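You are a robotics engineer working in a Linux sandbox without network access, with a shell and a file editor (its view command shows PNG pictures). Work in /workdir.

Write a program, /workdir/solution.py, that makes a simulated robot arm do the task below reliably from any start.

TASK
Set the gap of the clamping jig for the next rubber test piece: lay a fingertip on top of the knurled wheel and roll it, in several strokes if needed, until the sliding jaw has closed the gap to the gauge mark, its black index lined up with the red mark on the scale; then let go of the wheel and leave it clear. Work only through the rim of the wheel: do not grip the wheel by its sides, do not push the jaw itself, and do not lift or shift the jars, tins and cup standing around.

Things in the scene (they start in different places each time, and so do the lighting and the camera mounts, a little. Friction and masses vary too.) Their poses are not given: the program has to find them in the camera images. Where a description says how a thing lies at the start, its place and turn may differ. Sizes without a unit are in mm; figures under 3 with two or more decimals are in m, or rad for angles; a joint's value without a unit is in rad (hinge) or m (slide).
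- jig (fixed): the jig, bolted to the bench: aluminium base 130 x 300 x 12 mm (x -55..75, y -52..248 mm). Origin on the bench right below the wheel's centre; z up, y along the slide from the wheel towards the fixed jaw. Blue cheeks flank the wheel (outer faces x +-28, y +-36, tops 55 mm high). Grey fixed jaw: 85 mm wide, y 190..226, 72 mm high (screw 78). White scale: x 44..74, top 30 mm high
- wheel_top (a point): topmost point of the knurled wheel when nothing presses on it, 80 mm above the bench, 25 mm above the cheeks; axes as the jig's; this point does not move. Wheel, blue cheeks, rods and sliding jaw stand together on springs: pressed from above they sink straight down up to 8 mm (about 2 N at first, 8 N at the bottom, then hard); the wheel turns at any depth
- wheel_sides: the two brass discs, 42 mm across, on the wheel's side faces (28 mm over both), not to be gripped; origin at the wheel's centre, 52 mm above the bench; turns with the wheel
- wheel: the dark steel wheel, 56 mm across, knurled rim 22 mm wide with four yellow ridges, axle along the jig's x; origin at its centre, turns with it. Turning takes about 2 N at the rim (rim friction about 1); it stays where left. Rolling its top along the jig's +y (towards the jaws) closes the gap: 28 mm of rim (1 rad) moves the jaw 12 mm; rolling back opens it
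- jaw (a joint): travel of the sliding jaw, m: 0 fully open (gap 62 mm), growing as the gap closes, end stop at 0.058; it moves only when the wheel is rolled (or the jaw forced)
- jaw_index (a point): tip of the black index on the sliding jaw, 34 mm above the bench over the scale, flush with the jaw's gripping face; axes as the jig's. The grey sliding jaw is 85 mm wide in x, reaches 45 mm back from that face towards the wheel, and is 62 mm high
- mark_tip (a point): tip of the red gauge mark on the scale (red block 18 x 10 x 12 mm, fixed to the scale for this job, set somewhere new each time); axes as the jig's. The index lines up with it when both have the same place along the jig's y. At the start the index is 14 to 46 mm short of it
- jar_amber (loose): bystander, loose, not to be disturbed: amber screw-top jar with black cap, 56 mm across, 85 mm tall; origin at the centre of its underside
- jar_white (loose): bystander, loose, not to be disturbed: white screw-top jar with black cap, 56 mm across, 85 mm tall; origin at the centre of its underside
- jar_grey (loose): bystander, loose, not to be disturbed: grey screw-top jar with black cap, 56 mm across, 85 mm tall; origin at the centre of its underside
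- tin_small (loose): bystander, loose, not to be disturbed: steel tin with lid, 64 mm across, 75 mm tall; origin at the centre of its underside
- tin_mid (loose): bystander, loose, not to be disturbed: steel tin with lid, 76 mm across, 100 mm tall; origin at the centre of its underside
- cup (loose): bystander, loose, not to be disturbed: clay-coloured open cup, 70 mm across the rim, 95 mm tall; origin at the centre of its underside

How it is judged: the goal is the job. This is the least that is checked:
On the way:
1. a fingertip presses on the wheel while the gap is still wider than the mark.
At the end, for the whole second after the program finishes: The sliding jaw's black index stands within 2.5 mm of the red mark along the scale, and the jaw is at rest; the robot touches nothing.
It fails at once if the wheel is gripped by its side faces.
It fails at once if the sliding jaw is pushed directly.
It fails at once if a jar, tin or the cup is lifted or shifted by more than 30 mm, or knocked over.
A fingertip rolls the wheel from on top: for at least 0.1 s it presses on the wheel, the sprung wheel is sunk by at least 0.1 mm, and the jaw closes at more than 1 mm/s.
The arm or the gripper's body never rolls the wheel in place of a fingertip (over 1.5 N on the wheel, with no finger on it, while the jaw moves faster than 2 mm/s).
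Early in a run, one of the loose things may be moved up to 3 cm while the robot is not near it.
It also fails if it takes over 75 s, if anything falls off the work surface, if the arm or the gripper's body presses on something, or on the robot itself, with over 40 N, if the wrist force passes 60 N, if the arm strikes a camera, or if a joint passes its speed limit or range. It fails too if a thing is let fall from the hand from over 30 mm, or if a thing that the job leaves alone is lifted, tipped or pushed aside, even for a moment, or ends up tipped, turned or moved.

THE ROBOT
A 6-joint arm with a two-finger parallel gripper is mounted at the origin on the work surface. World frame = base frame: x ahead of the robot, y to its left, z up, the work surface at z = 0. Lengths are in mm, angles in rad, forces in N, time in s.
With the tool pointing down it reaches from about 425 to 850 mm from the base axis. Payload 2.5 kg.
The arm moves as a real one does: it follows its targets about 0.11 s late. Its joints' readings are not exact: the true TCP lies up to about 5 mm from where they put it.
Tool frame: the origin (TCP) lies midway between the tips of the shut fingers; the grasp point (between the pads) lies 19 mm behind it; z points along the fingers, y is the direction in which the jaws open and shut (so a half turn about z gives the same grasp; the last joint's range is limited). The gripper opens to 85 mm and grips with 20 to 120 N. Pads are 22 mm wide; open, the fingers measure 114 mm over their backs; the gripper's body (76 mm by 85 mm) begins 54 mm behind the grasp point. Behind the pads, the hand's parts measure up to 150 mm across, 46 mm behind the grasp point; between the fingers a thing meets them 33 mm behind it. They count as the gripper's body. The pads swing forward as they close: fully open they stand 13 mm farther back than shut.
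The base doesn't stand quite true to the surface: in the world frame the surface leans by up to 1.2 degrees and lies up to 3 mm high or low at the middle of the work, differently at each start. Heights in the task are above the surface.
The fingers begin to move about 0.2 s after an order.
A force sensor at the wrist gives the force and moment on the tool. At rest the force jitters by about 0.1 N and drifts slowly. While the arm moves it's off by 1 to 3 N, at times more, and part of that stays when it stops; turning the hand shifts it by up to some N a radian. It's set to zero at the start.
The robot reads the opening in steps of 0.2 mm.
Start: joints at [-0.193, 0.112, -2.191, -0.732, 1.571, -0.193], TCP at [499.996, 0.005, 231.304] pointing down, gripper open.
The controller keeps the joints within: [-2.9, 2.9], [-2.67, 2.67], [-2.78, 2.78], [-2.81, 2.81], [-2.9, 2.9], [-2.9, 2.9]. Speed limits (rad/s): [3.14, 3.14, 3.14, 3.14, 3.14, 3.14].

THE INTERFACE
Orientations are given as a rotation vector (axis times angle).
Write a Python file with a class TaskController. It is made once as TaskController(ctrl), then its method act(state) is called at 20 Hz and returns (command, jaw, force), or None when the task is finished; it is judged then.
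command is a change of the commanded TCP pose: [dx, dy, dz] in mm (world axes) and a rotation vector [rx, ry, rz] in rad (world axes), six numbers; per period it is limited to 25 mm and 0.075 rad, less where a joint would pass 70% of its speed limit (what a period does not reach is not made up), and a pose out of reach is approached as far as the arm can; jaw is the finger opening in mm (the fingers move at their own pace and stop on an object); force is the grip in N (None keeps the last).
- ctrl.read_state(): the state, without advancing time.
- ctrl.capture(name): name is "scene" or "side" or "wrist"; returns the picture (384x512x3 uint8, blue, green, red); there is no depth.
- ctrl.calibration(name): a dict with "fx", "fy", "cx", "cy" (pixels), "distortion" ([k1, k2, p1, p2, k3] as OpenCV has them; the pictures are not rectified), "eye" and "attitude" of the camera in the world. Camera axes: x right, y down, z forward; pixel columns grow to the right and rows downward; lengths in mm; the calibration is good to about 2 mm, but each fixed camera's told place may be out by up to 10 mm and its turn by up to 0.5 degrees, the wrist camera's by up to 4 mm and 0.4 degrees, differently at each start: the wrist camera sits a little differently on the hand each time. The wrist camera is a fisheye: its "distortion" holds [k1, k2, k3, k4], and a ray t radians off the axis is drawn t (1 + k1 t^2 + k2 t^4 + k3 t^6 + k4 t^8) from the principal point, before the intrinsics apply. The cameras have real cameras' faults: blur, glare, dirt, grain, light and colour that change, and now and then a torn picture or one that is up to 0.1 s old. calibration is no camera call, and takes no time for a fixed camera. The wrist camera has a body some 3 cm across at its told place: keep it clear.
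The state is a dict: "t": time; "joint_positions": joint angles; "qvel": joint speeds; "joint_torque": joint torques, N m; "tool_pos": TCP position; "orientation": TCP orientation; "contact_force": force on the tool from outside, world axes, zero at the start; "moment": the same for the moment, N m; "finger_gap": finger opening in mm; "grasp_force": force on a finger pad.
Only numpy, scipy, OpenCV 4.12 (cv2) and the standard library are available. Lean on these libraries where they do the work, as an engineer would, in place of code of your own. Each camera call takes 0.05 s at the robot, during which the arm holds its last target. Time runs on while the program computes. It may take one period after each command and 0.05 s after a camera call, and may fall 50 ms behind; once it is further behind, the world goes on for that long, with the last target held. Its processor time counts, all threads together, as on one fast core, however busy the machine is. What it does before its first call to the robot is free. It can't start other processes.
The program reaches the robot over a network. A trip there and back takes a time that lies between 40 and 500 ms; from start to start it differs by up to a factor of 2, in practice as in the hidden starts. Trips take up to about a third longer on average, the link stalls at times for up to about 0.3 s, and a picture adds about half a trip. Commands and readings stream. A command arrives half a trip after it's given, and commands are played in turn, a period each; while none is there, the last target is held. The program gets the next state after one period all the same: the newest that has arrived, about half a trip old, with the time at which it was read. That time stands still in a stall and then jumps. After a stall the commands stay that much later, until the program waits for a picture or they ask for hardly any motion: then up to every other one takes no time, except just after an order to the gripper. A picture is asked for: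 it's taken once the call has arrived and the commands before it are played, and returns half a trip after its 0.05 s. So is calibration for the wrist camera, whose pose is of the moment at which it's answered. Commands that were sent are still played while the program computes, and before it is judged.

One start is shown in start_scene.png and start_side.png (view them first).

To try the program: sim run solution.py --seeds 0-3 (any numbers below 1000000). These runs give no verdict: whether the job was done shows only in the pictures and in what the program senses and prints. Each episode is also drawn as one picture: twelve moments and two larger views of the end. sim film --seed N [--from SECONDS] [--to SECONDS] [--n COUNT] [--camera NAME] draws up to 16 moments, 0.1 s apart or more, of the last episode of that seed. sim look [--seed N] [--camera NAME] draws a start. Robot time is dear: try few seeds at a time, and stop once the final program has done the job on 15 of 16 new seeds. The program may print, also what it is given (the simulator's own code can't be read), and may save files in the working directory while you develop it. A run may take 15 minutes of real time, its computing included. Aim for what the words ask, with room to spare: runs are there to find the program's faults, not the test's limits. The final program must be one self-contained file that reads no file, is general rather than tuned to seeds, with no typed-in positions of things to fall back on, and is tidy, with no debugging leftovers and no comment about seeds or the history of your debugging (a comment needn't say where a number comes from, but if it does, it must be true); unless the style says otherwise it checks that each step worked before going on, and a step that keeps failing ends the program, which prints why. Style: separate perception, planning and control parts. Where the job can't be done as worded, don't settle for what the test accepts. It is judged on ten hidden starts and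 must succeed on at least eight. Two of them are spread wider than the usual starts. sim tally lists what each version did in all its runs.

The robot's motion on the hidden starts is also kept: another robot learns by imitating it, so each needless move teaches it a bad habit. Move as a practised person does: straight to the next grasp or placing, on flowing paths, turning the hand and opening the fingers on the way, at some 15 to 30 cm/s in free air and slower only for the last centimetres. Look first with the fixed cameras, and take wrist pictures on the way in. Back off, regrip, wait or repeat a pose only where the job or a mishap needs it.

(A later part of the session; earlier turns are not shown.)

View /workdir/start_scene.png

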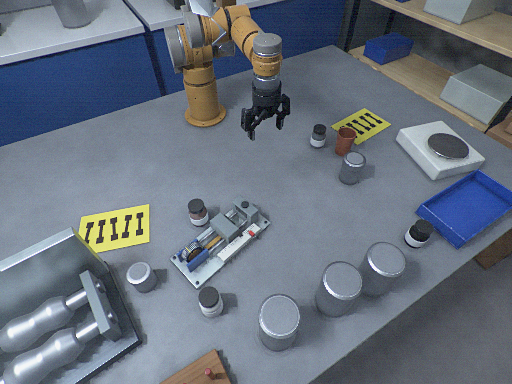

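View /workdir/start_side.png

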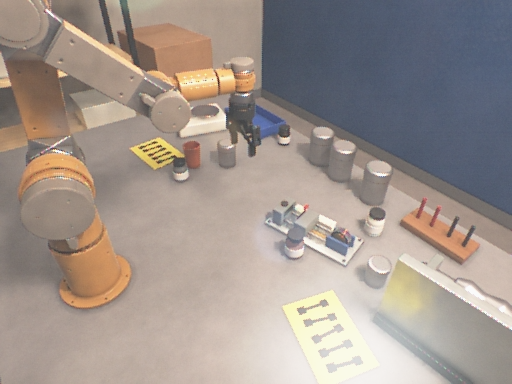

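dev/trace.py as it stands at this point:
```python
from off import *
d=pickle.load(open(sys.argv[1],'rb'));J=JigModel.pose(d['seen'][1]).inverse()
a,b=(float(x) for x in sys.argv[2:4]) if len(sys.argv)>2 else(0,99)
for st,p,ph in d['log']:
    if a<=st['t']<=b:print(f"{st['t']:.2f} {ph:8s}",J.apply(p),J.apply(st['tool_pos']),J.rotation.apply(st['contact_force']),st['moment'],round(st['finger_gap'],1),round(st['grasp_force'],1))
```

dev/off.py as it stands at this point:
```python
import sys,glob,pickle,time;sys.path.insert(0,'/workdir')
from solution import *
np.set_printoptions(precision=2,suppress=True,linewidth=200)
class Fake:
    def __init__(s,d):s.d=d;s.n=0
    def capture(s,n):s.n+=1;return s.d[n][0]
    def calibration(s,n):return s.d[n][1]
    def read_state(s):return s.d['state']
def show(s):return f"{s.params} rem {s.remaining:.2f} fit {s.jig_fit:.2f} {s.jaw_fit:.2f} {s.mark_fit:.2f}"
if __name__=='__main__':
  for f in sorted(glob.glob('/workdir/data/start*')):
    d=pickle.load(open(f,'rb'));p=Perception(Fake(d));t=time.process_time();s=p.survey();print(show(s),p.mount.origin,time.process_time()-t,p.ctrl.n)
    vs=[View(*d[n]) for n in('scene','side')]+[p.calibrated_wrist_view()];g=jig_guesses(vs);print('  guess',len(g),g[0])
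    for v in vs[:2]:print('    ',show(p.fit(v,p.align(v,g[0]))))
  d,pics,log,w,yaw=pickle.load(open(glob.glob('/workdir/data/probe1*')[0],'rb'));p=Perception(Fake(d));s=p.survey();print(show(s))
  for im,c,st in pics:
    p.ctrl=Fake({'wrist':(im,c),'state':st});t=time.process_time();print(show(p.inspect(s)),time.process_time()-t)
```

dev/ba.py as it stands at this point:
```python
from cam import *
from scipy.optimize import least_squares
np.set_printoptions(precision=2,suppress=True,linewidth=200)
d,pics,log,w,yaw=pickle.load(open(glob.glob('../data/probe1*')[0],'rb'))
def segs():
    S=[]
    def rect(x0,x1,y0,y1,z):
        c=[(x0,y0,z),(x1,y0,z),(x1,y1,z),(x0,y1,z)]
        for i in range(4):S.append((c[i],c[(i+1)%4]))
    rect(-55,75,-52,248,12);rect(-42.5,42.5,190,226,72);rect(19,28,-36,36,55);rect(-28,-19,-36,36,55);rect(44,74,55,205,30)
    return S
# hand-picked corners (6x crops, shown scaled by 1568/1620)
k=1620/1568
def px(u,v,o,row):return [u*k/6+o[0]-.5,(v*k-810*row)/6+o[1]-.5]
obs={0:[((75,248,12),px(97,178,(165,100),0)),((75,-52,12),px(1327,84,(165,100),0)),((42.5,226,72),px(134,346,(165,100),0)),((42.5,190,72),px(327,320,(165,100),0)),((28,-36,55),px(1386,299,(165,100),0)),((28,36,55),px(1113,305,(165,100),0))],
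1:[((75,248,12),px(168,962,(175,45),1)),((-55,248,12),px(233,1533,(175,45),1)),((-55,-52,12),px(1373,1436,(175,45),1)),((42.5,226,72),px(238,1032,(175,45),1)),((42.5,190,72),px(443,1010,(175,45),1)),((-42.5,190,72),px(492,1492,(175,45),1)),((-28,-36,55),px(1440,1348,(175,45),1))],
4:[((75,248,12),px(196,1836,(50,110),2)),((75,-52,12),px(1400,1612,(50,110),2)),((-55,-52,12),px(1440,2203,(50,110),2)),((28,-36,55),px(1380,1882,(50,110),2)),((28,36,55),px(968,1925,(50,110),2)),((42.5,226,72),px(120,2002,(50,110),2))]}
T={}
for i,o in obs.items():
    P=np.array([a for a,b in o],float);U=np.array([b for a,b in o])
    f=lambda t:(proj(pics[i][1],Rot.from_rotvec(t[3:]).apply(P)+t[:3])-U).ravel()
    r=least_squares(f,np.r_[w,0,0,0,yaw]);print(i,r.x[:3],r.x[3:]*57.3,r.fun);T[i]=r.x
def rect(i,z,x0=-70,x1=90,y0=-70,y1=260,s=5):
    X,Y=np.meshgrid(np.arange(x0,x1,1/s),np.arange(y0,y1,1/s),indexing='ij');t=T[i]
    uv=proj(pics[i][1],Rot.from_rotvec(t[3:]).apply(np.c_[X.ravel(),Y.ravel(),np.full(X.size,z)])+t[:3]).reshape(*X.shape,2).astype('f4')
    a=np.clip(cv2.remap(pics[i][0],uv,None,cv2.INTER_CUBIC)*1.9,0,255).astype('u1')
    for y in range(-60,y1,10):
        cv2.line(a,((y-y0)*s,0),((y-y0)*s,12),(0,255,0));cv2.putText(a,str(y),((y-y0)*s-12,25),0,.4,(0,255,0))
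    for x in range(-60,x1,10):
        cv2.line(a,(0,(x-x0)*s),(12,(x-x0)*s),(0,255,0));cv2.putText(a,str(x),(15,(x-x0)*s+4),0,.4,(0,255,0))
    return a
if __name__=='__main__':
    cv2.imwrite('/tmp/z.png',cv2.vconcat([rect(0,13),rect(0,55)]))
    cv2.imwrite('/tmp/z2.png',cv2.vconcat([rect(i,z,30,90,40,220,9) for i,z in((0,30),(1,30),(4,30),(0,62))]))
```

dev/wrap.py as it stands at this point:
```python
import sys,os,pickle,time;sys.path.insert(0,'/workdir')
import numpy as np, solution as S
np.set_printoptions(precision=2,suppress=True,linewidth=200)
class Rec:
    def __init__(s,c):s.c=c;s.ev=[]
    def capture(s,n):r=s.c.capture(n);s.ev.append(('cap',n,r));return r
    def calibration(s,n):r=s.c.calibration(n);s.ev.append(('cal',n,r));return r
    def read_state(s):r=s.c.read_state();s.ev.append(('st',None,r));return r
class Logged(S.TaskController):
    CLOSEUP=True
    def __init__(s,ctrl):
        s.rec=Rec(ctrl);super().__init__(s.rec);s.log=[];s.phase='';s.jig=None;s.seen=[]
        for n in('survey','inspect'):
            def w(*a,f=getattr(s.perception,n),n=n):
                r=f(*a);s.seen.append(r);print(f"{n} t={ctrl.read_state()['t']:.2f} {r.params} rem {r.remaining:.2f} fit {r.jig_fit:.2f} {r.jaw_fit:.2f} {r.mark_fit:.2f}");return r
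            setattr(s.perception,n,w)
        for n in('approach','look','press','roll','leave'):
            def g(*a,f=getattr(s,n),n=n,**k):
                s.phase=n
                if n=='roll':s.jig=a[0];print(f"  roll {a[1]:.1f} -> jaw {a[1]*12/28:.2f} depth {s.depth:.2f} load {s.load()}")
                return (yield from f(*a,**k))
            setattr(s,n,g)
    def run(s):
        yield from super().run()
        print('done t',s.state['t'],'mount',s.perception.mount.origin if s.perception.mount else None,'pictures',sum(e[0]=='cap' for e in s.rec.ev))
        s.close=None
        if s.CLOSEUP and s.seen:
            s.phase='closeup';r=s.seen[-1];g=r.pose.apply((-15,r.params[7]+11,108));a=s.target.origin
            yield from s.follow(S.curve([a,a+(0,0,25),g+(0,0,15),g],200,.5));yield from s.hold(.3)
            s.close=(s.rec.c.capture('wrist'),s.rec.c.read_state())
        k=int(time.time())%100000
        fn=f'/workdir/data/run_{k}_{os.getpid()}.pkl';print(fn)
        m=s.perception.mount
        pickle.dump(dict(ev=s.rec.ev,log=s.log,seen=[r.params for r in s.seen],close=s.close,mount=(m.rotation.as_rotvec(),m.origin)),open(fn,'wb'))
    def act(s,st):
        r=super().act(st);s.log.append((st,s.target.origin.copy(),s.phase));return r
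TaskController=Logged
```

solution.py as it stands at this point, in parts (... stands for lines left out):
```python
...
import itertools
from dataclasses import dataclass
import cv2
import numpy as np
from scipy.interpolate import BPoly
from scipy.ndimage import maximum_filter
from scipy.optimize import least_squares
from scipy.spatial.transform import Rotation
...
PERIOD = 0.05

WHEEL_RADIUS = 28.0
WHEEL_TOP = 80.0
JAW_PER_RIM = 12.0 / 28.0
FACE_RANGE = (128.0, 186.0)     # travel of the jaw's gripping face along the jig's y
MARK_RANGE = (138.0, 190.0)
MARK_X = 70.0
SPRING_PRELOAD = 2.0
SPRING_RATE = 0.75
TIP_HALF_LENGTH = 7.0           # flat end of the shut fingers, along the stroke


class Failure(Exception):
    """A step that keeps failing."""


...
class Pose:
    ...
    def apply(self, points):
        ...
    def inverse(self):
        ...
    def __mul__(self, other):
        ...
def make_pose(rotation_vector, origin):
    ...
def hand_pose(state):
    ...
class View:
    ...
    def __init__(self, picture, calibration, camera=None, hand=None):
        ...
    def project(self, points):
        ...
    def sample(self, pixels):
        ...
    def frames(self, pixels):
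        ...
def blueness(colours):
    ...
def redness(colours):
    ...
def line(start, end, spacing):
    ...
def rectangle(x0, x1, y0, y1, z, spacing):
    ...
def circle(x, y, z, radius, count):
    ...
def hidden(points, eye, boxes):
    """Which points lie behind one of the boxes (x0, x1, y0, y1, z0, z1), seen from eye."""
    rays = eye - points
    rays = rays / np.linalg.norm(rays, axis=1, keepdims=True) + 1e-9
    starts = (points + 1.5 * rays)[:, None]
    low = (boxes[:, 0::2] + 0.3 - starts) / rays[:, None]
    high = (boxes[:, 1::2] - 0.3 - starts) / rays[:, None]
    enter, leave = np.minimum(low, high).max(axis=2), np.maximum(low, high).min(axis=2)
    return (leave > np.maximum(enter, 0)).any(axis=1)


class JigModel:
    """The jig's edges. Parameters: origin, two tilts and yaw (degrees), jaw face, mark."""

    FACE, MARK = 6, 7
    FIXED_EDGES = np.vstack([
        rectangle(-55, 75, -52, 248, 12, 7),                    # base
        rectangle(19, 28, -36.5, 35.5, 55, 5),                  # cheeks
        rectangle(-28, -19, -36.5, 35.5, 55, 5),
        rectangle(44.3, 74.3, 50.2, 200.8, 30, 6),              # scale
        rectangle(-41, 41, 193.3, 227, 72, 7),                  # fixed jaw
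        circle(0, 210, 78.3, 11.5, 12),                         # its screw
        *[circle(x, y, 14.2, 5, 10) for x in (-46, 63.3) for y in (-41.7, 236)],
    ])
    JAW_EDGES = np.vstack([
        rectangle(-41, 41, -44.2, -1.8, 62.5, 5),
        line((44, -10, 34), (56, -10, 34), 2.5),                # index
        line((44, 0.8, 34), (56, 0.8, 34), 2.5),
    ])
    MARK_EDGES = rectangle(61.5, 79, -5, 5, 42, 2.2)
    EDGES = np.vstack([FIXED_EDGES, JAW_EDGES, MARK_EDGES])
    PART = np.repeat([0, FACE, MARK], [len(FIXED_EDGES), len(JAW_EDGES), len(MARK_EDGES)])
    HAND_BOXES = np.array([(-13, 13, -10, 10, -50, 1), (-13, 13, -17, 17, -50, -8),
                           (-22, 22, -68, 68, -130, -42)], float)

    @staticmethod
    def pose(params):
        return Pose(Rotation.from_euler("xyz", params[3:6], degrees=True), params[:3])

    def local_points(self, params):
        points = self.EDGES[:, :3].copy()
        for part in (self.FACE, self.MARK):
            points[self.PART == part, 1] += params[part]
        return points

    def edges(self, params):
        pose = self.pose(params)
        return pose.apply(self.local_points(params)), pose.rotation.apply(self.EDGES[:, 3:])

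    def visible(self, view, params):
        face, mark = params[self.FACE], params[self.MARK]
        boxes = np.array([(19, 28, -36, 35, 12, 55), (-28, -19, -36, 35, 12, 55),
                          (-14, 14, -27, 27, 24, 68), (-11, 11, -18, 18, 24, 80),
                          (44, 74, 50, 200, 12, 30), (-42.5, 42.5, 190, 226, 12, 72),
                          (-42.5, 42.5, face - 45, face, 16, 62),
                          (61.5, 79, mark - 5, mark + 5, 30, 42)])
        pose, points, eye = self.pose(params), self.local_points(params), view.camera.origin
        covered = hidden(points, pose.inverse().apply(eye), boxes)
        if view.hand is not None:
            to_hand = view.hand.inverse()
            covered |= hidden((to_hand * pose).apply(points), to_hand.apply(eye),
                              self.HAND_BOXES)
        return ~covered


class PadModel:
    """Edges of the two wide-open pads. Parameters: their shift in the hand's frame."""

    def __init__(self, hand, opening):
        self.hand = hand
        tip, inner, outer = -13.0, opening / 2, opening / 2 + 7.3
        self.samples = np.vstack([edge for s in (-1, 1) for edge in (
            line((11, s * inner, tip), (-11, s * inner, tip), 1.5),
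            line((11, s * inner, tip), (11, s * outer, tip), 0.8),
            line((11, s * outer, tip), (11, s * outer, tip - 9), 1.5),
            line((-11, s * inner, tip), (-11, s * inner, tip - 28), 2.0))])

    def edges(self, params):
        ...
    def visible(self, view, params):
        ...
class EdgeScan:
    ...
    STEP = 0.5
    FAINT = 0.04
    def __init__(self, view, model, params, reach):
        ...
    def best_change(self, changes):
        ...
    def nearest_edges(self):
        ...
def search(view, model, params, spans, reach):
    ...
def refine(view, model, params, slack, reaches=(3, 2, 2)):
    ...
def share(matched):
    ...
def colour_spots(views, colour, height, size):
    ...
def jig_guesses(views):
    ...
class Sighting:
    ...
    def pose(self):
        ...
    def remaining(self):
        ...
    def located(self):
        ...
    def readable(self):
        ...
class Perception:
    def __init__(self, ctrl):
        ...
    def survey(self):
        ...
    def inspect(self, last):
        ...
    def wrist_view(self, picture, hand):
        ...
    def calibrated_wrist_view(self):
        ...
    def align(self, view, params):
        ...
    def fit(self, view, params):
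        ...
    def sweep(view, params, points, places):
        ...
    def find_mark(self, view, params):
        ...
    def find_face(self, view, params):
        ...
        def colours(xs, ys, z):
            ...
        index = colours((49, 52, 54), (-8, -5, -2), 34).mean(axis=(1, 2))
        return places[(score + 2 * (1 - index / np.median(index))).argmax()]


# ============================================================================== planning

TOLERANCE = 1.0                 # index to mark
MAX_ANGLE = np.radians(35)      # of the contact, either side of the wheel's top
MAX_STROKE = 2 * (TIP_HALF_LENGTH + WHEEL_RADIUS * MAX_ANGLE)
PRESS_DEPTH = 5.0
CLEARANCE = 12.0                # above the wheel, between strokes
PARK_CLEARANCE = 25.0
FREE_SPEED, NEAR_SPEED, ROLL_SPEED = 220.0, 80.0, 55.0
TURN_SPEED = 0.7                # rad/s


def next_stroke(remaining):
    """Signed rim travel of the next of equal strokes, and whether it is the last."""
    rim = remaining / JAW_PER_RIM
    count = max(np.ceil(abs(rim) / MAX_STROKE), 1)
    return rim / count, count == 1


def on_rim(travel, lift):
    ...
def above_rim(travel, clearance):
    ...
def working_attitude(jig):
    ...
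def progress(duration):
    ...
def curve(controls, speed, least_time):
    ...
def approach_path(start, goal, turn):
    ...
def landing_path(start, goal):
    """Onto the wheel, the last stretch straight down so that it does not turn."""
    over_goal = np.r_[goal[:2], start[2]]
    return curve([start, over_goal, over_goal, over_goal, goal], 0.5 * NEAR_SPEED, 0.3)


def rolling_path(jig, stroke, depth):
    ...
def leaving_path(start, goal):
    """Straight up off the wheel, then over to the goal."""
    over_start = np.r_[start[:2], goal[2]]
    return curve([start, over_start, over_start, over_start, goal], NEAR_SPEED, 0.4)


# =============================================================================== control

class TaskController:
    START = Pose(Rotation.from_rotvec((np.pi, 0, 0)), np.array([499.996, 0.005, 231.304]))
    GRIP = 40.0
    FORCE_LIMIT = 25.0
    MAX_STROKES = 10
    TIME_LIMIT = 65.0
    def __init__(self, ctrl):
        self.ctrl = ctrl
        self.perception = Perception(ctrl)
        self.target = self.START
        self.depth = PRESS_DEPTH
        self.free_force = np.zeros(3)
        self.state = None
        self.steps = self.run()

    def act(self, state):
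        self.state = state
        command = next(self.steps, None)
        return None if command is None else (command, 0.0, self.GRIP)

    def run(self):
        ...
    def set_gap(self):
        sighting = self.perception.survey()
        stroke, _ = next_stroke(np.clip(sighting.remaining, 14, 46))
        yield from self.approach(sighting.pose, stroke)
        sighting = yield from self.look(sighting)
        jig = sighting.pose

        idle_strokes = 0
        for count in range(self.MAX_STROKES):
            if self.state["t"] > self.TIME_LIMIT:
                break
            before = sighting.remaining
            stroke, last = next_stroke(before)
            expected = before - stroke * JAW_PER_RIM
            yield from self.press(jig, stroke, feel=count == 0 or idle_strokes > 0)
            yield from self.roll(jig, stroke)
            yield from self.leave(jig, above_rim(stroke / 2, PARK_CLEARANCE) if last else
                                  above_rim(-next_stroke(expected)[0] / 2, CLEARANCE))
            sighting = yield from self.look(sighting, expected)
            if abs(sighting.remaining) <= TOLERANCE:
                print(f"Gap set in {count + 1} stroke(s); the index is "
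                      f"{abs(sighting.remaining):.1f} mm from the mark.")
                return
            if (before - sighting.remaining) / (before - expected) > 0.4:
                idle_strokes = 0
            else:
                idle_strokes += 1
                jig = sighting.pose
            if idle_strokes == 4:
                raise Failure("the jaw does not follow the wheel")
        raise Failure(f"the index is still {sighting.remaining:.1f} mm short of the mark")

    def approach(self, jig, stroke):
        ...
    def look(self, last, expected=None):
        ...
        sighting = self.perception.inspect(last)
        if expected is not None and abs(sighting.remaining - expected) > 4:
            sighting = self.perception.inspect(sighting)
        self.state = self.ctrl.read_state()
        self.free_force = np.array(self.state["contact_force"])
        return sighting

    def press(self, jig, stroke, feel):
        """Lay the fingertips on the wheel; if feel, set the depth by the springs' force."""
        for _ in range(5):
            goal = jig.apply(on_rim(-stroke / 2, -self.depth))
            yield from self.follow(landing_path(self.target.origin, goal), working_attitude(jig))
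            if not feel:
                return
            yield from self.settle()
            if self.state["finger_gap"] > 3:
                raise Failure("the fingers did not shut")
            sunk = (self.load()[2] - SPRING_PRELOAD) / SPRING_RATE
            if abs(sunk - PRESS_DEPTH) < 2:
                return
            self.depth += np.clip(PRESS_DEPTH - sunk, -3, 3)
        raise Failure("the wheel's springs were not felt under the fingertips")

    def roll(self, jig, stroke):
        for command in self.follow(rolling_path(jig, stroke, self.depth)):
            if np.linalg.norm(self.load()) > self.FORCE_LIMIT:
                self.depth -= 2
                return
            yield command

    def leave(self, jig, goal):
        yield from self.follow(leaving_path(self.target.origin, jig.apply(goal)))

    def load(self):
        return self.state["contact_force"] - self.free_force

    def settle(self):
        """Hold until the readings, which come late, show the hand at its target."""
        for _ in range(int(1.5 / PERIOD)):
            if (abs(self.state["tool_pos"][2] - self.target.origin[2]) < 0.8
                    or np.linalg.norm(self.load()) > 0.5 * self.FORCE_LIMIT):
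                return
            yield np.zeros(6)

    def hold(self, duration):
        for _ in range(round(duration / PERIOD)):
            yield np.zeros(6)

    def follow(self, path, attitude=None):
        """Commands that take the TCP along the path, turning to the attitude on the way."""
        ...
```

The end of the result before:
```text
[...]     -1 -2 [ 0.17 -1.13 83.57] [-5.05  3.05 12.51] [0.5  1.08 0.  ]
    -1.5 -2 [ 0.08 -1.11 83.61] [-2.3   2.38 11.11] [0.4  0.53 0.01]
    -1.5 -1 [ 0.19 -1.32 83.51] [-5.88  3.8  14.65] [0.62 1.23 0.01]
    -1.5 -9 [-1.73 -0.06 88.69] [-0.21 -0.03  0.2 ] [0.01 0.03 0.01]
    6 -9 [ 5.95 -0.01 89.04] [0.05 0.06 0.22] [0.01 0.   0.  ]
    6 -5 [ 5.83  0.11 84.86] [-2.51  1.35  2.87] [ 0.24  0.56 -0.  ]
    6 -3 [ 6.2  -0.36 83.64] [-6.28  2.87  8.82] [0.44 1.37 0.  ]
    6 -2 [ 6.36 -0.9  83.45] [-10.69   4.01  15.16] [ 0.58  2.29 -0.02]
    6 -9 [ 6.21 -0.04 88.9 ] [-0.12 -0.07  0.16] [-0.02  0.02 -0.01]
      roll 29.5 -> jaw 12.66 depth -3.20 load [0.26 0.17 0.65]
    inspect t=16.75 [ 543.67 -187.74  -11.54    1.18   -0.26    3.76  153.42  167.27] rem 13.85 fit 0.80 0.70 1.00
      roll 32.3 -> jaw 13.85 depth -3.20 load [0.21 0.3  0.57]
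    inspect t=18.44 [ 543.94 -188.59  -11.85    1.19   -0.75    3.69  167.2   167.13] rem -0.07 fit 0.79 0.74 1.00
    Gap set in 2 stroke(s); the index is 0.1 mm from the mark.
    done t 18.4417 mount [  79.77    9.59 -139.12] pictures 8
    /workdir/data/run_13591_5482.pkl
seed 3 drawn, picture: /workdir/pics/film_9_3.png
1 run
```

```bash
cd /workdir; python3 dev/trace.py data/run_13591_5482.pkl 14.7 18.5; cat > dev/close.py <<'E'
from off import *
from scipy.ndimage import gaussian_filter1d
def closeup(fn):
    d=pickle.load(open(fn,'rb'));p=Perception(Fake({'wrist':(d['close'][0],None),'state':d['close'][1]}))
    p.wrist_calibration=[e[2] for e in d['ev'] if e[:2]==('cal','wrist')][0];p.mount=make_pose(*d['mount'])
    s=p.inspect(Sighting(d['seen'][-1],1,1,1));v=p.wrist_view(d['close'][0],hand_pose(d['close'][1]))
    m=s.params[7];X,Y=np.meshgrid(np.arange(36,84,.125),np.arange(m-20,m+20,.125),indexing='ij')
    uv=v.project(s.pose.apply(np.c_[X.ravel(),Y.ravel(),np.full(X.size,34)])).reshape(*X.shape,2)
    a=cv2.remap(v.image,uv.astype('f4'),None,cv2.INTER_CUBIC);a=np.clip(a/np.percentile(a,95)*250,0,255).astype('u1')
    for k in(-2.5,0,2.5):
        c=int((20+k)*8);cv2.line(a,(c,0),(c,40),(0,200,0));cv2.line(a,(c,360),(c,384),(0,200,0))
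    r=d['seen'][-1];cv2.putText(a,f"{r[7]-r[6]:.1f} / {s.remaining:.1f}",(5,375),0,.6,(0,255,255),2)
    print(fn,f"work {r[7]-r[6]:.2f} close {s.remaining:.2f}  face {r[6]-s.params[6]:.2f} mark {r[7]-m:.2f}")
    return a
if __name__=='__main__':
    im=[closeup(f) for f in sys.argv[1:]]
    while len(im)%4:im.append(im[0]*0)
    cv2.imwrite('/tmp/z.png',cv2.vconcat([cv2.hconcat(im[i:i+4]) for i in range(0,len(im),4)]))
E
python3 dev/close.py data/run_*; python3 -c "
import pickle,cv2,numpy as np
d=pickle.load(open('data/run_13591_5482.pkl','rb'));im=[e[2] for e in d['ev'] if e[:2]==('cap','wrist')]
cv2.imwrite('/tmp/z2.png',cv2.vconcat([cv2.resize(np.clip(i[110:260,50:320]*1.5,0,255).astype('u1'),None,fx=5,fy=5,interpolation=cv2.INTER_CUBIC) for i in im[2:4]]))"
```

View /tmp/z.png

View /tmp/z2.png

```text
14.75 leave    [ 3.41 -6.34 91.81] [ 6.19  0.06 89.12] [-0.29  0.26 -0.67] [0.   0.02 0.  ] 0.0 0.0
14.79 leave    [ 2.16 -9.4  91.88] [ 6.02  0.15 89.42] [-0.34 -0.13 -0.99] [0.   0.01 0.  ] 0.0 0.0
14.84 leave    [  1.07 -12.06  91.94] [ 6.07 -0.   90.58] [-0.29  0.09 -0.51] [ 0.05  0.   -0.  ] 0.0 0.0
14.89 leave    [  0.29 -13.95  91.98] [ 5.93 -1.58 91.92] [0.23 0.55 0.35] [ 0.07 -0.02  0.  ] 0.0 0.0
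14.93 press    [ -0.   -14.67  92.  ] [ 4.91 -4.   92.27] [-0.38 -0.09  0.19] [0.02 0.01 0.01] 0.0 0.0
14.93 press    [  0.09 -14.51  91.38] [ 4.91 -4.   92.27] [-0.38 -0.09  0.19] [0.02 0.01 0.01] 0.0 0.0
14.93 press    [  0.08 -14.54  89.53] [ 4.91 -4.   92.27] [-0.38 -0.09  0.19] [0.02 0.01 0.01] 0.0 0.0
14.93 press    [  0.05 -14.58  87.12] [ 4.91 -4.   92.27] [-0.38 -0.09  0.19] [0.02 0.01 0.01] 0.0 0.0
14.93 press    [  0.03 -14.62  84.72] [ 4.91 -4.   92.27] [-0.38 -0.09  0.19] [0.02 0.01 0.01] 0.0 0.0
15.20 press    [  0.01 -14.65  82.87] [ -0.21 -14.53  92.07] [ 0.15 -0.19 -0.15] [-0.01  0.01  0.01] 0.0 0.0
15.25 roll     [ -0.   -14.67  82.13] [ -0.15 -14.51  92.12] [0.15 0.03 0.01] [-0. -0.  0.] 0.0 0.0
15.29 roll     [  0.   -14.    82.31] [ -0.16 -14.48  92.1 ] [0.11 0.02 0.06] [ 0.01  0.01 -0.  ] 0.0 0.0
15.34 roll     [ -0.   -12.16  82.72] [ -0.09 -14.55  91.71] [0.2  0.06 0.39] [ 0.    0.   -0.01] 0.0 0.0
15.38 roll     [ 0.   -9.37 83.1 ] [  0.02 -14.62  90.54] [0.52 0.14 0.33] [ 0.02 -0.01 -0.  ] 0.0 0.0
15.44 roll     [-0.   -5.89 83.2 ] [ -0.06 -14.7   87.85] [-0.19 -0.68 -0.07] [-0.    0.01 -0.  ] 0.0 0.0
15.49 roll     [-0.   -2.01 83.2 ] [ -0.33 -14.59  85.1 ] [ 0.13 -0.14  0.2 ] [ 0.01 -0.    0.  ] 0.0 0.4
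15.55 roll     [-0.    2.01 83.2 ] [ -0.2  -14.7   83.22] [-0.96  0.64  3.13] [0.18 0.27 0.01] 0.0 1.7
15.60 roll     [-0.    5.89 83.2 ] [ -0.09 -15.1   82.86] [-2.93  0.58  5.42] [0.1  0.62 0.01] 0.0 2.8
15.65 roll     [ 0.    9.37 83.1 ] [ -0.11 -15.05  82.9 ] [-2.27 -1.18  4.83] [-0.26  0.53  0.01] -0.0 2.4
15.70 roll     [-0.   12.16 82.72] [ -0.16 -14.3   83.07] [-1.16 -4.42  4.26] [-0.76  0.36  0.  ] -0.0 2.7
15.75 roll     [-0.   14.   82.31] [ -0.13 -11.91  83.48] [-3.09 -4.48  6.2 ] [-0.83  0.64  0.01] -0.0 3.4
15.80 leave    [-0.   14.67 82.13] [-0.1  -8.33 83.77] [-4.84 -3.68  7.93] [-0.75  1.02  0.01] -0.0 4.1
15.84 leave    [ 0.01 14.68 83.17] [-0.15 -5.02 83.77] [-5.5  -3.07  7.69] [-0.64  1.07  0.01] -0.0 4.1
15.90 leave    [ 0.04 14.73 86.  ] [-0.14 -0.2  83.7 ] [-5.23 -2.59  7.21] [-0.61  0.97 -0.01] -0.0 3.7
15.95 leave    [ 0.08 14.2  90.09] [-0.16  3.72 83.58] [-4.71 -2.51  7.58] [-0.63  0.97 -0.04] 0.0 3.9
15.98 leave    [ 0.08  9.47 91.44] [-0.15  6.07 83.49] [-4.99 -3.18  7.11] [-0.59  1.07 -0.05] 0.0 3.7
16.04 leave    [ 0.06  3.96 91.65] [-0.15  9.74 83.  ] [-6.   -1.59  7.01] [-0.4   1.09 -0.06] 0.0 3.7
16.10 leave    [ 0.04 -1.56 91.76] [-0.2  12.34 82.4 ] [-5.07 -0.18  6.49] [-0.22  0.96 -0.04] 0.0 3.5
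16.15 leave    [ 0.03 -6.62 91.86] [-0.29 13.48 82.25] [-3.04 -0.75  3.53] [-0.2   0.58 -0.02] 0.0 1.9
16.20 leave    [  0.01 -10.79  91.93] [-0.12 14.22 83.19] [-0.35 -1.06  0.41] [-0.15  0.07 -0.01] 0.0 0.4
16.25 leave    [  0.   -13.62  91.98] [-0.16 14.77 85.55] [-0.04  0.16 -0.28] [ 0.03  0.01 -0.01] 0.0 0.0
16.30 look     [ -0.   -14.67  92.  ] [ 0.06 14.1  88.52] [-0.21  1.34  0.66] [0.12 0.02 0.01] 0.0 0.0
16.33 look     [ -0.   -14.67  92.  ] [ 0.37 11.83 90.11] [0.51 1.12 0.12] [ 0.1   0.02 -0.01] 0.0 0.0
16.38 look     [ -0.   -14.67  92.  ] [ 0.52  6.28 91.48] [-0.13 -0.06  0.47] [ 0.01  0.   -0.01] 0.0 0.0
16.43 look     [ -0.   -14.67  92.  ] [ 0.4   0.49 92.26] [-0.92  0.01 -0.17] [-0.    0.04  0.01] 0.0 0.0
16.48 press    [ -0.   -14.67  92.  ] [ 0.69 -5.1  93.03] [ 0.18 -0.5  -0.5 ] [-0.01 -0.   -0.01] 0.0 0.0
16.80 press    [  0.08 -15.48  91.96] [ -0.16 -14.61  92.  ] [-0.25 -0.16 -0.56] [ 0.    0.02 -0.  ] 0.0 0.0
16.84 press    [  0.09 -15.84  89.99] [ -0.12 -14.62  92.02] [-0.17 -0.04 -0.48] [ 0.    0.02 -0.  ] 0.0 0.0
16.90 press    [  0.06 -15.9   87.3 ] [ -0.02 -14.6   92.02] [-0.39  0.19 -0.35] [ 0.02  0.01 -0.01] 0.0 0.0
16.95 press    [  0.03 -15.95  84.61] [  0.24 -14.87  91.91] [-0.36  0.36  0.42] [ 0.01  0.01 -0.  ] 0.0 0.0
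16.99 press    [  0.01 -15.98  82.54] [  0.34 -15.16  91.01] [ 0.22 -0.19  0.58] [ 0.01 -0.   -0.01] 0.0 0.0
17.05 roll     [ -0.   -16.    81.71] [  0.04 -15.35  88.26] [0.07 0.22 0.17] [0.   0.01 0.01] 0.0 0.0
17.10 roll     [ -0.   -15.4   81.91] [ -0.19 -15.35  85.65] [ 0.24  0.29 -0.02] [0.   0.01 0.  ] 0.0 0.0
17.15 roll     [  0.   -13.7   82.39] [ -0.09 -15.5   83.71] [-0.9   1.3   2.16] [0.19 0.27 0.01] 0.0 1.6
17.20 roll     [ -0.  -11.1  82.9] [ -0.05 -15.86  82.44] [-2.32  0.52  8.12] [0.05 0.49 0.01] -0.0 4.5
17.25 roll     [-0.   -7.78 83.19] [  0.01 -16.49  82.44] [-2.82 -0.18  5.59] [0.01 0.61 0.01] -0.0 2.7
17.29 roll     [-0.  -4.  83.2] [  0.04 -16.45  82.46] [-2.8  -0.85  5.39] [-0.16  0.66  0.01] -0.0 2.8
17.35 roll     [-0.   0.  83.2] [ -0.11 -15.82  82.66] [-0.74 -4.31  4.31] [-0.78  0.14  0.  ] -0.0 2.8
17.39 roll     [-0.   4.  83.2] [ -0.11 -14.1   83.1 ] [-1.78 -4.71  4.83] [-0.82  0.28 -0.  ] -0.0 3.0
17.44 roll     [-0.    7.78 83.19] [ -0.05 -10.78  83.59] [-3.59 -4.06  6.94] [-0.81  0.67 -0.01] -0.0 3.9
17.49 roll     [-0.  11.1 82.9] [-0.06 -6.93 83.79] [-4.66 -3.23  7.26] [-0.67  0.88 -0.  ] -0.0 4.1
17.55 roll     [-0.   13.7  82.39] [-0.12 -2.07 83.71] [-4.73 -2.85  8.02] [-0.64  0.84 -0.01] -0.0 4.1
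17.60 roll     [-0.   15.4  81.91] [-0.1   2.   83.63] [-4.27 -2.3   7.34] [-0.62  0.8  -0.04] 0.0 3.8
17.63 leave    [-0.   16.   81.71] [-0.1   4.49 83.54] [-4.46 -2.64  7.74] [-0.64  0.89 -0.04] 0.0 4.0
17.68 leave    [ 0.01 16.02 82.73] [-0.09  7.91 83.27] [-4.43 -1.75  8.43] [-0.51  0.99 -0.04] 0.0 4.0
17.73 leave    [ 0.04 16.06 85.4 ] [-0.09 10.42 82.82] [-4.39 -0.95  8.69] [-0.35  1.05 -0.04] 0.0 4.1
17.79 leave    [ 0.08 16.13 89.17] [-0.16 13.32 82.12] [-3.93  0.22  6.77] [-0.17  0.84 -0.04] -0.0 3.3
17.85 leave    [ 0.12 16.21 93.49] [-0.25 14.53 81.9 ] [-2.31  0.09  3.32] [-0.16  0.44 -0.02] 0.0 1.8
17.90 leave    [ 0.17 16.28 97.82] [-0.23 15.08 82.91] [-0.55 -1.19  0.23] [-0.14  0.03  0.  ] 0.0 0.4
17.94 leave    [  0.2   16.34 101.59] [-0.34 15.68 84.81] [ 0.08  0.2  -0.92] [ 0.04  0.   -0.01] 0.0 0.0
17.99 leave    [  0.21  16.35 104.26] [-0.57 16.12 88.18] [ 0.33  0.01 -1.34] [ 0.01  0.04 -0.  ] 0.0 0.0
18.04 look     [ -0.  16. 105.] [-0.22 16.08 92.97] [-0.33 -0.72 -0.26] [0.01 0.01 0.01] 0.0 0.0
18.09 look     [ -0.  16. 105.] [ 0.3  15.99 97.98] [-0.54  0.24  0.55] [0.   0.02 0.  ] 0.0 0.0
18.15 look     [ -0.  16. 105.] [  0.55  16.06 102.56] [ 0.44 -0.85  0.31] [ 0.02  0.01 -0.  ] 0.0 0.0
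18.19 look     [ -0.  16. 105.] [  0.68  16.01 104.71] [ 0.68 -1.08  0.4 ] [ 0.    0.01 -0.  ] 0.0 0.0
18.25 closeup  [ -0.  16. 105.] [  0.55  16.06 105.68] [ 0.36 -0.32  0.28] [-0.01  0.01 -0.01] 0.0 0.0
18.48 closeup  [ -0.01  16.31 106.65] [ -0.08  16.4  104.98] [ 0.2  -0.28 -0.6 ] [-0.01  0.03  0.  ] 0.0 0.0
data/run_13490_3182.pkl work 25.25 close 25.50  face 1.14 mark 0.89
data/run_13492_3180.pkl work 32.23 close 34.18  face 1.69 mark -0.26
data/run_13494_3178.pkl work 35.66 close 35.31  face 0.17 mark 0.52
data/run_13591_5482.pkl work -0.07 close -0.36  face 0.87 mark 1.16
```

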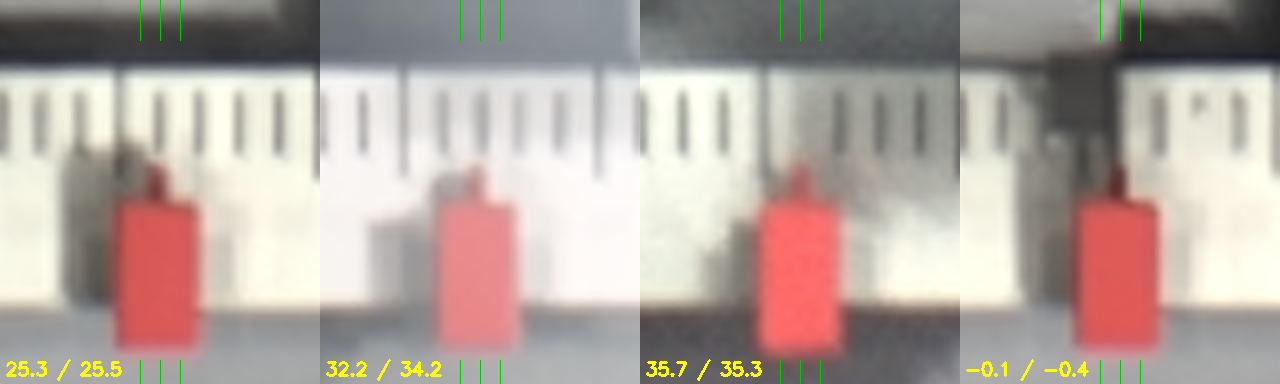

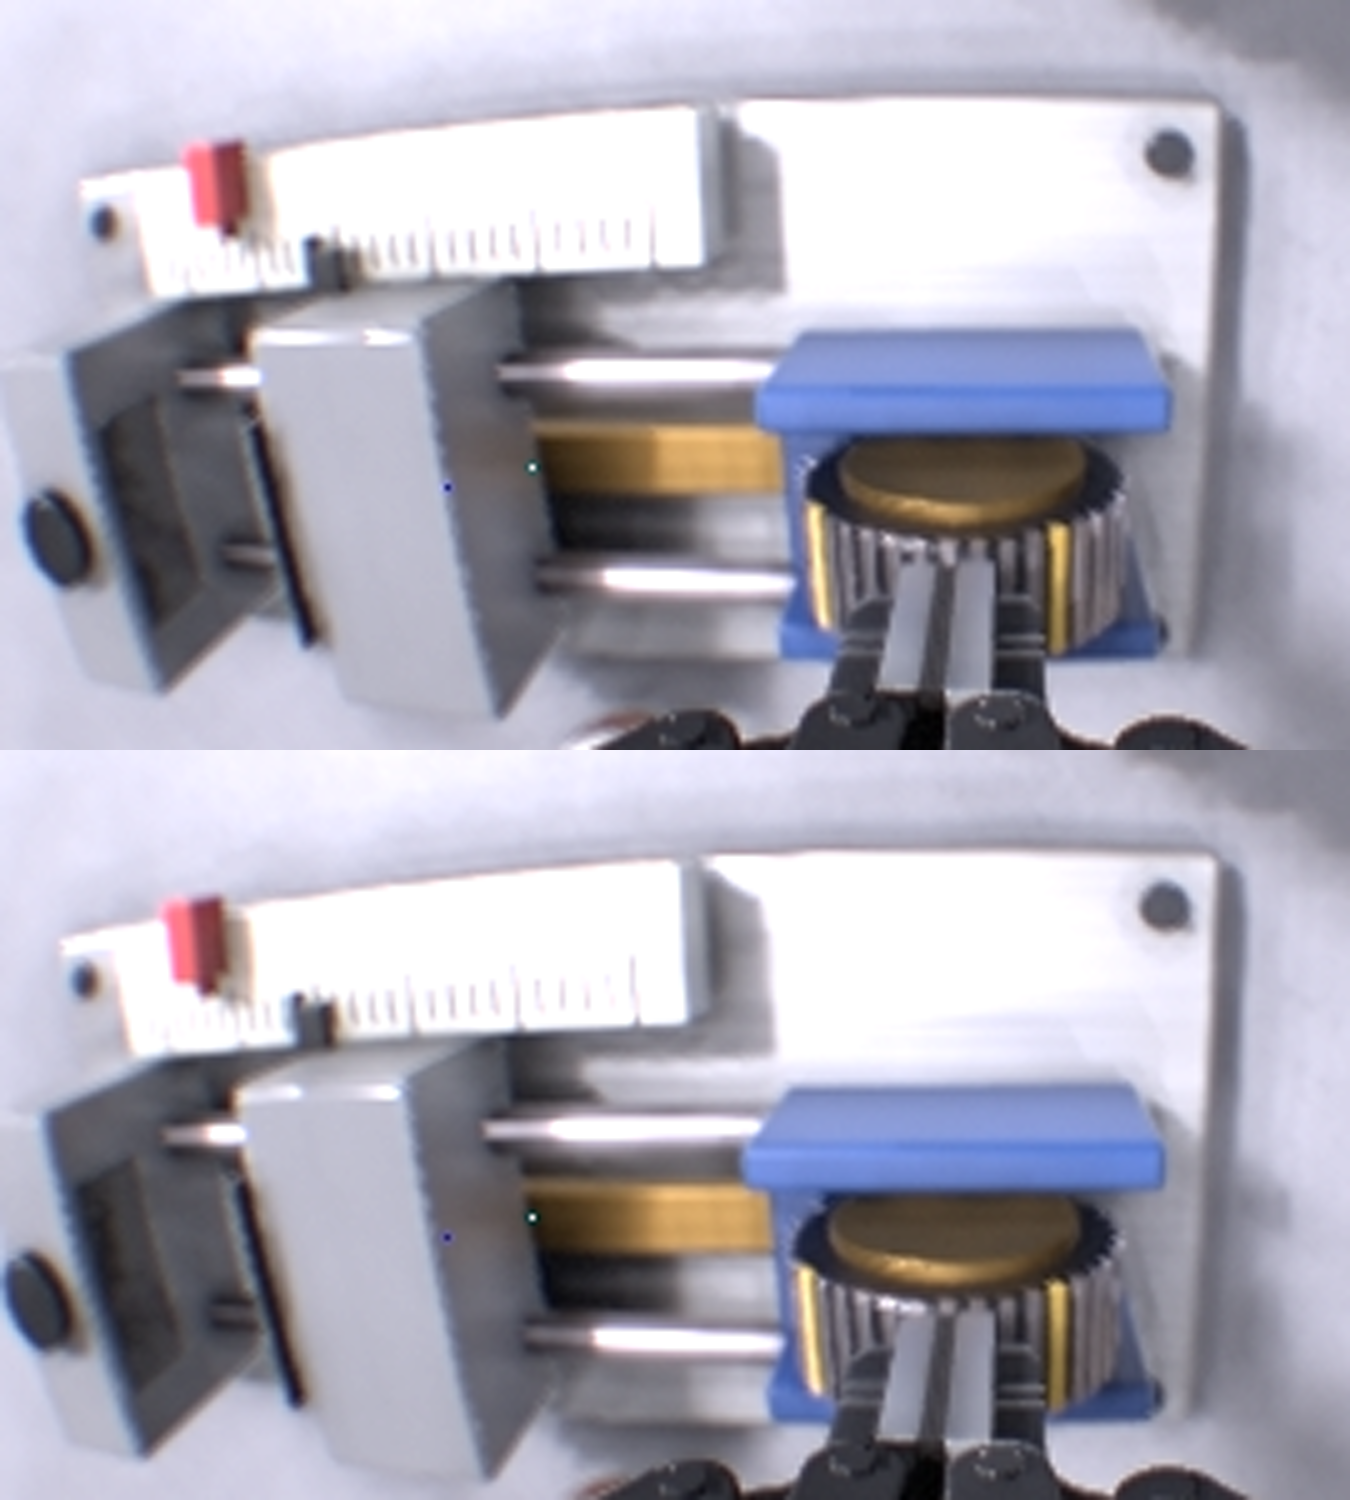

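```bash
cd /workdir; python3 - <<'E'
s=open('solution.py').read()
def rep(a,b):
    global s
    assert s.count(a)==1,a
    s=s.replace(a,b)
rep("SPRING_PRELOAD = 2.0\nSPRING_RATE = 0.75\n","")
rep("""        tip, inner, outer = -13.0, opening / 2, opening / 2 + 7.3
""","""        tip, inner = -13.0, opening / 2 + self.SPREAD
        outer = inner + 7.3
""")
rep('''their shift in the hand's frame."""
''','''their shift in the hand's frame."""

    SPREAD = 1.9    # measured: with it, the wheel is seen at the height at which it is felt
''')
rep("MAX_ANGLE = np.radians(35) ","MAX_ANGLE = np.radians(29) ")
rep("PRESS_DEPTH = 5.0\n","PRESS_DEPTH = 2.8               # first try; the force then sets the depth\n")
rep("""    count = max(np.ceil(abs(rim) / MAX_STROKE), 1)
    return rim / count, count == 1
""","""    if abs(rim) <= MAX_STROKE + 4:
        return rim, True
    even = abs(rim) / np.ceil(abs(rim) / MAX_STROKE)
    return np.copysign(min(even + 2, MAX_STROKE), rim), False
""")
rep("Signed rim travel of the next of equal strokes, and whether it is the last.","Signed rim travel of the next of near-equal strokes, and whether it is the last.")
rep("[start, over_goal, over_goal, over_goal, goal], 0.5 * NEAR_SPEED","[start, over_goal, over_goal, goal], 0.6 * NEAR_SPEED")
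rep("[start, over_start, over_start, over_start, goal]","[start, over_start, goal]")
rep("""    FORCE_LIMIT = 25.0
""","""    FIRM_FORCE, PRESS_FORCE, FORCE_LIMIT = 4.5, 8.0, 25.0
    STIFFNESS = 6.0             # N/mm, of the arm against the wheel on its stop
""")
rep("""        self.state = None
""","""        self.loads = []
        self.state = None
""")
rep("""        self.state = state
        command""","""        self.state = state
        self.loads.append(self.load()[2])
        command""")
a=s.index("    def press(self");b=s.index("    def roll(self")
s=s[:a]+'''    def press(self, jig, stroke, feel):
        """Lay the fingertips on the wheel; if feel, go deeper until they press firmly."""
        self.loads.clear()
        for _ in range(7):
            goal = jig.apply(on_rim(-stroke / 2, -self.depth))
            yield from self.follow(landing_path(self.target.origin, goal), working_attitude(jig))
            if not feel:
                return
            yield from self.await_contact()
            if self.load()[2] > self.FIRM_FORCE:
                return
            self.depth += 1.0 if self.load()[2] > 1.5 else 2.0
        raise Failure("the wheel was not felt under the fingertips")

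    def trim_depth(self):
        """Bring the next stroke's force nearer to the wanted one."""
        pressing = [load for load in self.loads if load > 1.5]
        felt = np.percentile(pressing, 60) if len(pressing) > 3 else 0.0
        self.depth += (self.PRESS_FORCE - felt) / self.STIFFNESS

'''+s[b:]
rep("                self.depth -= 2\n","")
rep("""            sighting = yield from self.look(sighting, expected)
""","""            sighting = yield from self.look(sighting, expected)
            self.trim_depth()
""")
a=s.index("    def settle(self");b=s.index("    def hold(self")
s=s[:a]+'''    def await_contact(self):
        """Hold until the readings, which come late, show a firm touch or the move's end."""
        arrived = 0
        for _ in range(round(1.5 / PERIOD)):
            arrived += self.state["tool_pos"][2] - self.target.origin[2] < 0.7
            if self.load()[2] > self.FIRM_FORCE or arrived > 2:
                return
            yield np.zeros(6)

'''+s[b:]
rep("""        jig = sighting.pose

""","""        if self.state["finger_gap"] > 3:
            yield from self.hold(1.0)
            if self.state["finger_gap"] > 3:
                raise Failure("the fingers did not shut")
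        jig = sighting.pose

""")
open('solution.py','w').write(s)
s=open('dev/wrap.py').read()
rep("        for n in('approach'","""        def tr(f=s.trim_depth):
            print('   loads',np.round([l for l in s.loads if l>1.5],0).astype(int));f()
        s.trim_depth=tr
        for n in('approach'""")
open('dev/wrap.py','w').write(s)
E
sim run dev/wrap.py --seeds 4-9
```

```text
seed 4: ran (17.87 s, 0.13 s of it while the program computed)
  peaks (forces smoothed over 0.04 s; joint_speed as a share of its limit): {'wrist_N': 29.39, 'joint_speed': 0.23}
  printed:
    survey t=0.75 [ 571.65 -152.69   -3.31    0.88    0.82  -21.71  137.96  166.05] rem 28.09 fit 0.81 0.80 0.82
    inspect t=2.23 [ 573.26 -151.45    0.7     0.09    0.44  -21.87  137.23  164.79] rem 27.56 fit 0.76 0.87 0.95
      roll 34.2 -> jaw 14.64 depth 3.80 load [-2.24  0.4   5.22]
    inspect t=4.88 [ 572.13 -151.      0.18    0.1     1.05  -21.75  150.19  165.47] rem 15.28 fit 0.77 0.81 0.91
       loads [ 4  3  4  4  4  4  4  4  4  5  7  8  9  9  9  9 11 14 17 20 20 20 20 20  6  7  7  4]
      roll 35.7 -> jaw 15.28 depth 3.68 load [-0.16 -0.23  0.08]
    inspect t=6.62 [ 572.32 -151.96   -1.79    0.55    0.59  -21.89  164.59  166.48] rem 1.88 fit 0.75 0.84 1.00
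       loads [ 4  4 10 10  9 10 14 18 23 23 16 13  8  4]
      roll 4.4 -> jaw 1.88 depth 2.99 load [-0.1   0.08 -0.63]
    inspect t=8.70 [ 572.35 -151.44   -0.37    0.24    0.72  -21.83  164.41  165.63] rem 1.22 fit 0.76 0.83 0.91
       loads [3 3 6 8 7 6 6 6 6 5]
      roll 2.9 -> jaw 1.22 depth 3.30 load [-4.75  1.78  7.51]
    inspect t=10.42 [ 572.39 -151.36    0.53    0.01    1.1   -21.78  163.95  165.32] rem 1.38 fit 0.75 0.79 0.95
       loads [ 8 16 21 20 20 20 20 17]
      roll 3.2 -> jaw 1.38 depth 3.28 load [-2.52  1.96  5.29]
    inspect t=13.34 [ 571.53 -150.98   -0.28   -0.02    0.98  -21.83  164.27  165.37] rem 1.09 fit 0.77 0.87 1.00
       loads [ 3  3  3  3  3  3  3  3  3  3  3  3  3  3  4  3  3  3  4  5  7  9 10 10 12 12 12 12 12 12 12 11  5]
      roll 2.5 -> jaw 1.09 depth 3.74 load [-10.88   4.07  16.63]
    inspect t=15.05 [ 572.48 -151.33    0.43    0.07    0.86  -21.82  164.32  165.25] rem 0.93 fit 0.78 0.79 0.91
       loads [ 2  4 17 23 22 22 22 22 16]
    Gap set in 6 stroke(s); the index is 0.9 mm from the mark.
    done t 15.05 mount [  82.52   10.03 -149.56] pictures 10
    /workdir/data/run_13766_6427.pkl
seed 5: ran (8.92 s, 0.06 s of it while the program computed)
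  peaks (forces smoothed over 0.04 s; joint_speed as a share of its limit): {'wrist_N': 22.46, 'joint_speed': 0.3}
  printed:
    survey t=0.88 [ 499.97 -103.     -7.2     1.1    -0.17  -11.67  142.08  164.97] rem 22.89 fit 0.80 0.59 0.77
    inspect t=2.21 [ 501.3  -101.84   -3.99    1.41    0.48  -11.67  143.31  166.31] rem 22.99 fit 0.84 0.89 1.00
      roll 28.8 -> jaw 12.35 depth 2.80 load [-1.99  0.57  5.62]
    inspect t=4.47 [ 500.33 -101.63   -4.05    1.23    0.91  -11.52  154.79  166.22] rem 11.43 fit 0.84 0.74 0.86
       loads [ 4  6  7  7  7  7  7  6  7 10 13 15 12 11 11 11  3  3  2]
      roll 26.7 -> jaw 11.43 depth 2.92 load [-0.47 -0.37 -0.06]
    inspect t=6.15 [ 500.16 -101.94   -3.94    1.13    0.79  -11.57  165.25  165.8 ] rem 0.55 fit 0.82 0.84 0.86
       loads [ 2 10 10  8 11 16 18 17 15 14 12 10  4]
    Gap set in 2 stroke(s); the index is 0.6 mm from the mark.
    done t 6.15 mount [  80.25    9.25 -147.91] pictures 6
    /workdir/data/run_13757_6428.pkl
seed 6: ran (10.83 s, 0.06 s of it while the program computed)
  peaks (forces smoothed over 0.04 s; joint_speed as a share of its limit): {'wrist_N': 26.42, 'joint_speed': 0.28}
  printed:
    survey t=0.81 [617.39 -73.62  -6.05   1.37   1.38  -6.63 134.05 168.58] rem 34.53 fit 0.82 0.67 0.59
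    inspect t=2.35 [620.81 -73.41   0.1    0.76   0.11  -6.93 133.97 168.74] rem 34.77 fit 0.73 0.62 0.86
      roll 42.3 -> jaw 18.15 depth 4.80 load [-1.12 -1.39  4.5 ]
    inspect t=6.15 [617.62 -72.66  -2.06   0.71   0.44  -6.91 153.88 168.87] rem 14.99 fit 0.70 0.67 0.77
       loads [ 2  2  2  2  2  2  2  2  2  2  2  2  2  3  3  2  2  2  3  3  3  3  5  5  6  6  6  6  6  5  6  9 11 14 16 17 14 13 10  4  3  3  3  3]
      roll 35.0 -> jaw 14.99 depth 5.47 load [-0.07 -0.96 -0.24]
    inspect t=8.01 [617.58 -73.42  -2.21   0.98   1.04  -6.79 168.5  169.39] rem 0.89 fit 0.72 0.87 0.77
       loads [ 2  4  8  7  7  9 14 17 20 19 17 16 12  7  2]
    Gap set in 2 stroke(s); the index is 0.9 mm from the mark.
    done t 8.0083 mount [  83.21    8.86 -143.43] pictures 6
    /workdir/data/run_13759_6426.pkl
seed 7: ran (10.53 s, 0.07 s of it while the program computed)
  peaks (forces smoothed over 0.04 s; joint_speed as a share of its limit): {'wrist_N': 30.71, 'joint_speed': 0.46}
  printed:
    survey t=0.67 [440.46 -30.93  -3.64   1.31   0.4  -14.6  130.08 173.11] rem 43.04 fit 0.71 0.66 0.50
    inspect t=1.81 [443.24 -30.54  -2.39   1.67  -0.05 -14.57 129.9  173.1 ] rem 43.19 fit 0.81 0.67 1.00
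      roll 35.6 -> jaw 15.25 depth 2.80 load [-8.79  1.73 15.74]
    inspect t=3.92 [442.63 -30.29  -1.9    1.6    0.09 -14.47 141.34 173.15] rem 31.81 fit 0.76 0.67 1.00
       loads [ 4  4 16 19 19 18 18 17 13 12 19 22 26 24 23 15]
      roll 39.1 -> jaw 16.76 depth 1.03 load [ 0.32 -0.14  0.57]
    inspect t=5.95 [442.78 -30.46  -1.69   1.58   0.19 -14.39 157.4  173.1 ] rem 15.70 fit 0.70 0.71 1.00
       loads [2 7 5 4 5 6 9 9 8 6 6 4 4 3 3 3 2 2]
      roll 36.6 -> jaw 15.70 depth 1.49 load [ 0.08 -0.06  0.37]
    inspect t=7.78 [442.41 -31.45  -2.67   1.85  -0.25 -14.5  173.8  173.32] rem -0.48 fit 0.77 0.78 1.00
       loads [ 4  9  7  5  7  9 13 16 15 13 12  8  5  4  5  4  2]
    Gap set in 3 stroke(s); the index is 0.5 mm from the mark.
    done t 7.7833 mount [  83.36   11.25 -145.57] pictures 7
    /workdir/data/run_13759_6429.pkl
seed 8: ran (14.17 s, 0.17 s of it while the program computed)
  peaks (forces smoothed over 0.04 s; joint_speed as a share of its limit): {'wrist_N': 16.97, 'joint_speed': 0.27}
  printed:
    survey t=0.98 [ 618.41 -117.87   -7.02    1.22    0.63   14.4   137.29  165.67] rem 28.38 fit 0.81 0.76 0.77
    inspect t=2.69 [ 619.5  -113.39   -4.19    0.5     0.26   14.29  137.45  165.73] rem 28.28 fit 0.79 0.69 0.86
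      roll 35.0 -> jaw 14.99 depth 2.80 load [-2.5  -1.24  6.79]
    inspect t=5.28 [ 619.26 -113.84   -3.49    0.29    0.7    14.31  152.35  165.96] rem 13.61 fit 0.82 0.71 0.91
       loads [ 3  4  7  6  6  6  6  5  5  4  7  8 10 10 11 11 12 12 14 14 12  4]
      roll 31.8 -> jaw 13.61 depth 2.64 load [-0.3  -0.32  0.82]
    inspect t=7.06 [ 618.98 -114.82   -6.09    1.25    0.49   14.15  165.58  166.8 ] rem 1.22 fit 0.69 0.74 0.95
       loads [ 2  7  6  5  5  6  9 10 11 11 11 12 13 14  9]
      roll 2.8 -> jaw 1.22 depth 2.26 load [-0.09 -0.65 -0.19]
    inspect t=9.16 [ 619.27 -114.36   -4.45    0.66    0.58   14.31  164.55  166.2 ] rem 1.64 fit 0.76 0.67 0.82
       loads [ 2  4 10  8  6  7  6  6  5  5  5  2]
      roll 3.8 -> jaw 1.64 depth 2.59 load [-3.06  1.    4.51]
    inspect t=11.27 [ 619.17 -114.03   -4.79    0.71    0.5    14.31  165.17  166.16] rem 0.99 fit 0.76 0.63 0.73
       loads [ 4  5 12 11 10 12 11 11 11 10  9  9 10  6  2]
    Gap set in 4 stroke(s); the index is 1.0 mm from the mark.
    done t 11.2667 mount [  84.06   11.71 -145.29] pictures 8
    /workdir/data/run_13773_7842.pkl
seed 9: ran (11.62 s, 0.17 s of it while the program computed)
  peaks (forces smoothed over 0.04 s; joint_speed as a share of its limit): {'wrist_N': 13.53, 'joint_speed': 0.23}
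  printed:
    survey t=0.66 [ 640.73 -266.63   -5.82    0.35    0.11   14.01  130.48  174.81] rem 44.34 fit 0.84 0.52 0.59
    inspect t=2.71 [ 640.5  -261.55   -4.71    0.85    0.41   13.78  132.64  173.63] rem 40.99 fit 0.76 0.62 0.64
      roll 33.9 -> jaw 14.52 depth 2.80 load [-1.92 -1.08  6.16]
    inspect t=5.12 [ 640.31 -262.6    -3.69    0.72    0.91   13.76  146.35  174.26] rem 27.92 fit 0.75 0.62 0.68
       loads [ 3  6  6  8  7  7  5  6  7  8  8  9  9  9  9 11 12 12  9  2]
      roll 34.6 -> jaw 14.82 depth 2.71 load [-0.06 -0.1   0.18]
    inspect t=7.11 [ 640.33 -262.74   -3.05    0.48    1.05   13.8   159.72  174.27] rem 14.54 fit 0.76 0.69 0.73
       loads [ 2  4  6  6  5  4  5  8  9  9  9  9  8 10 11 11  7]
      roll 33.9 -> jaw 14.54 depth 2.62 load [-0.3  -0.13 -0.02]
    inspect t=8.93 [ 641.03 -262.79   -3.15    0.5     0.62   13.83  173.64  174.16] rem 0.52 fit 0.72 0.67 0.55
       loads [ 2  8  6  6  5  4  5  7  8  9  9  9  9 10 11 12  7]
    Gap set in 3 stroke(s); the index is 0.5 mm from the mark.
    done t 8.9333 mount [  83.17    8.47 -145.31] pictures 7
    /workdir/data/run_13772_7971.pkl
seed 4 drawn, picture: /workdir/pics/film_15_4.png
seed 5 drawn, picture: /workdir/pics/film_15_5.png
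seed 6 drawn, picture: /workdir/pics/film_15_6.png
seed 7 drawn, picture: /workdir/pics/film_15_7.png
seed 8 drawn, picture: /workdir/pics/film_15_8.png
seed 9 drawn, picture: /workdir/pics/film_15_9.png
6 run
```

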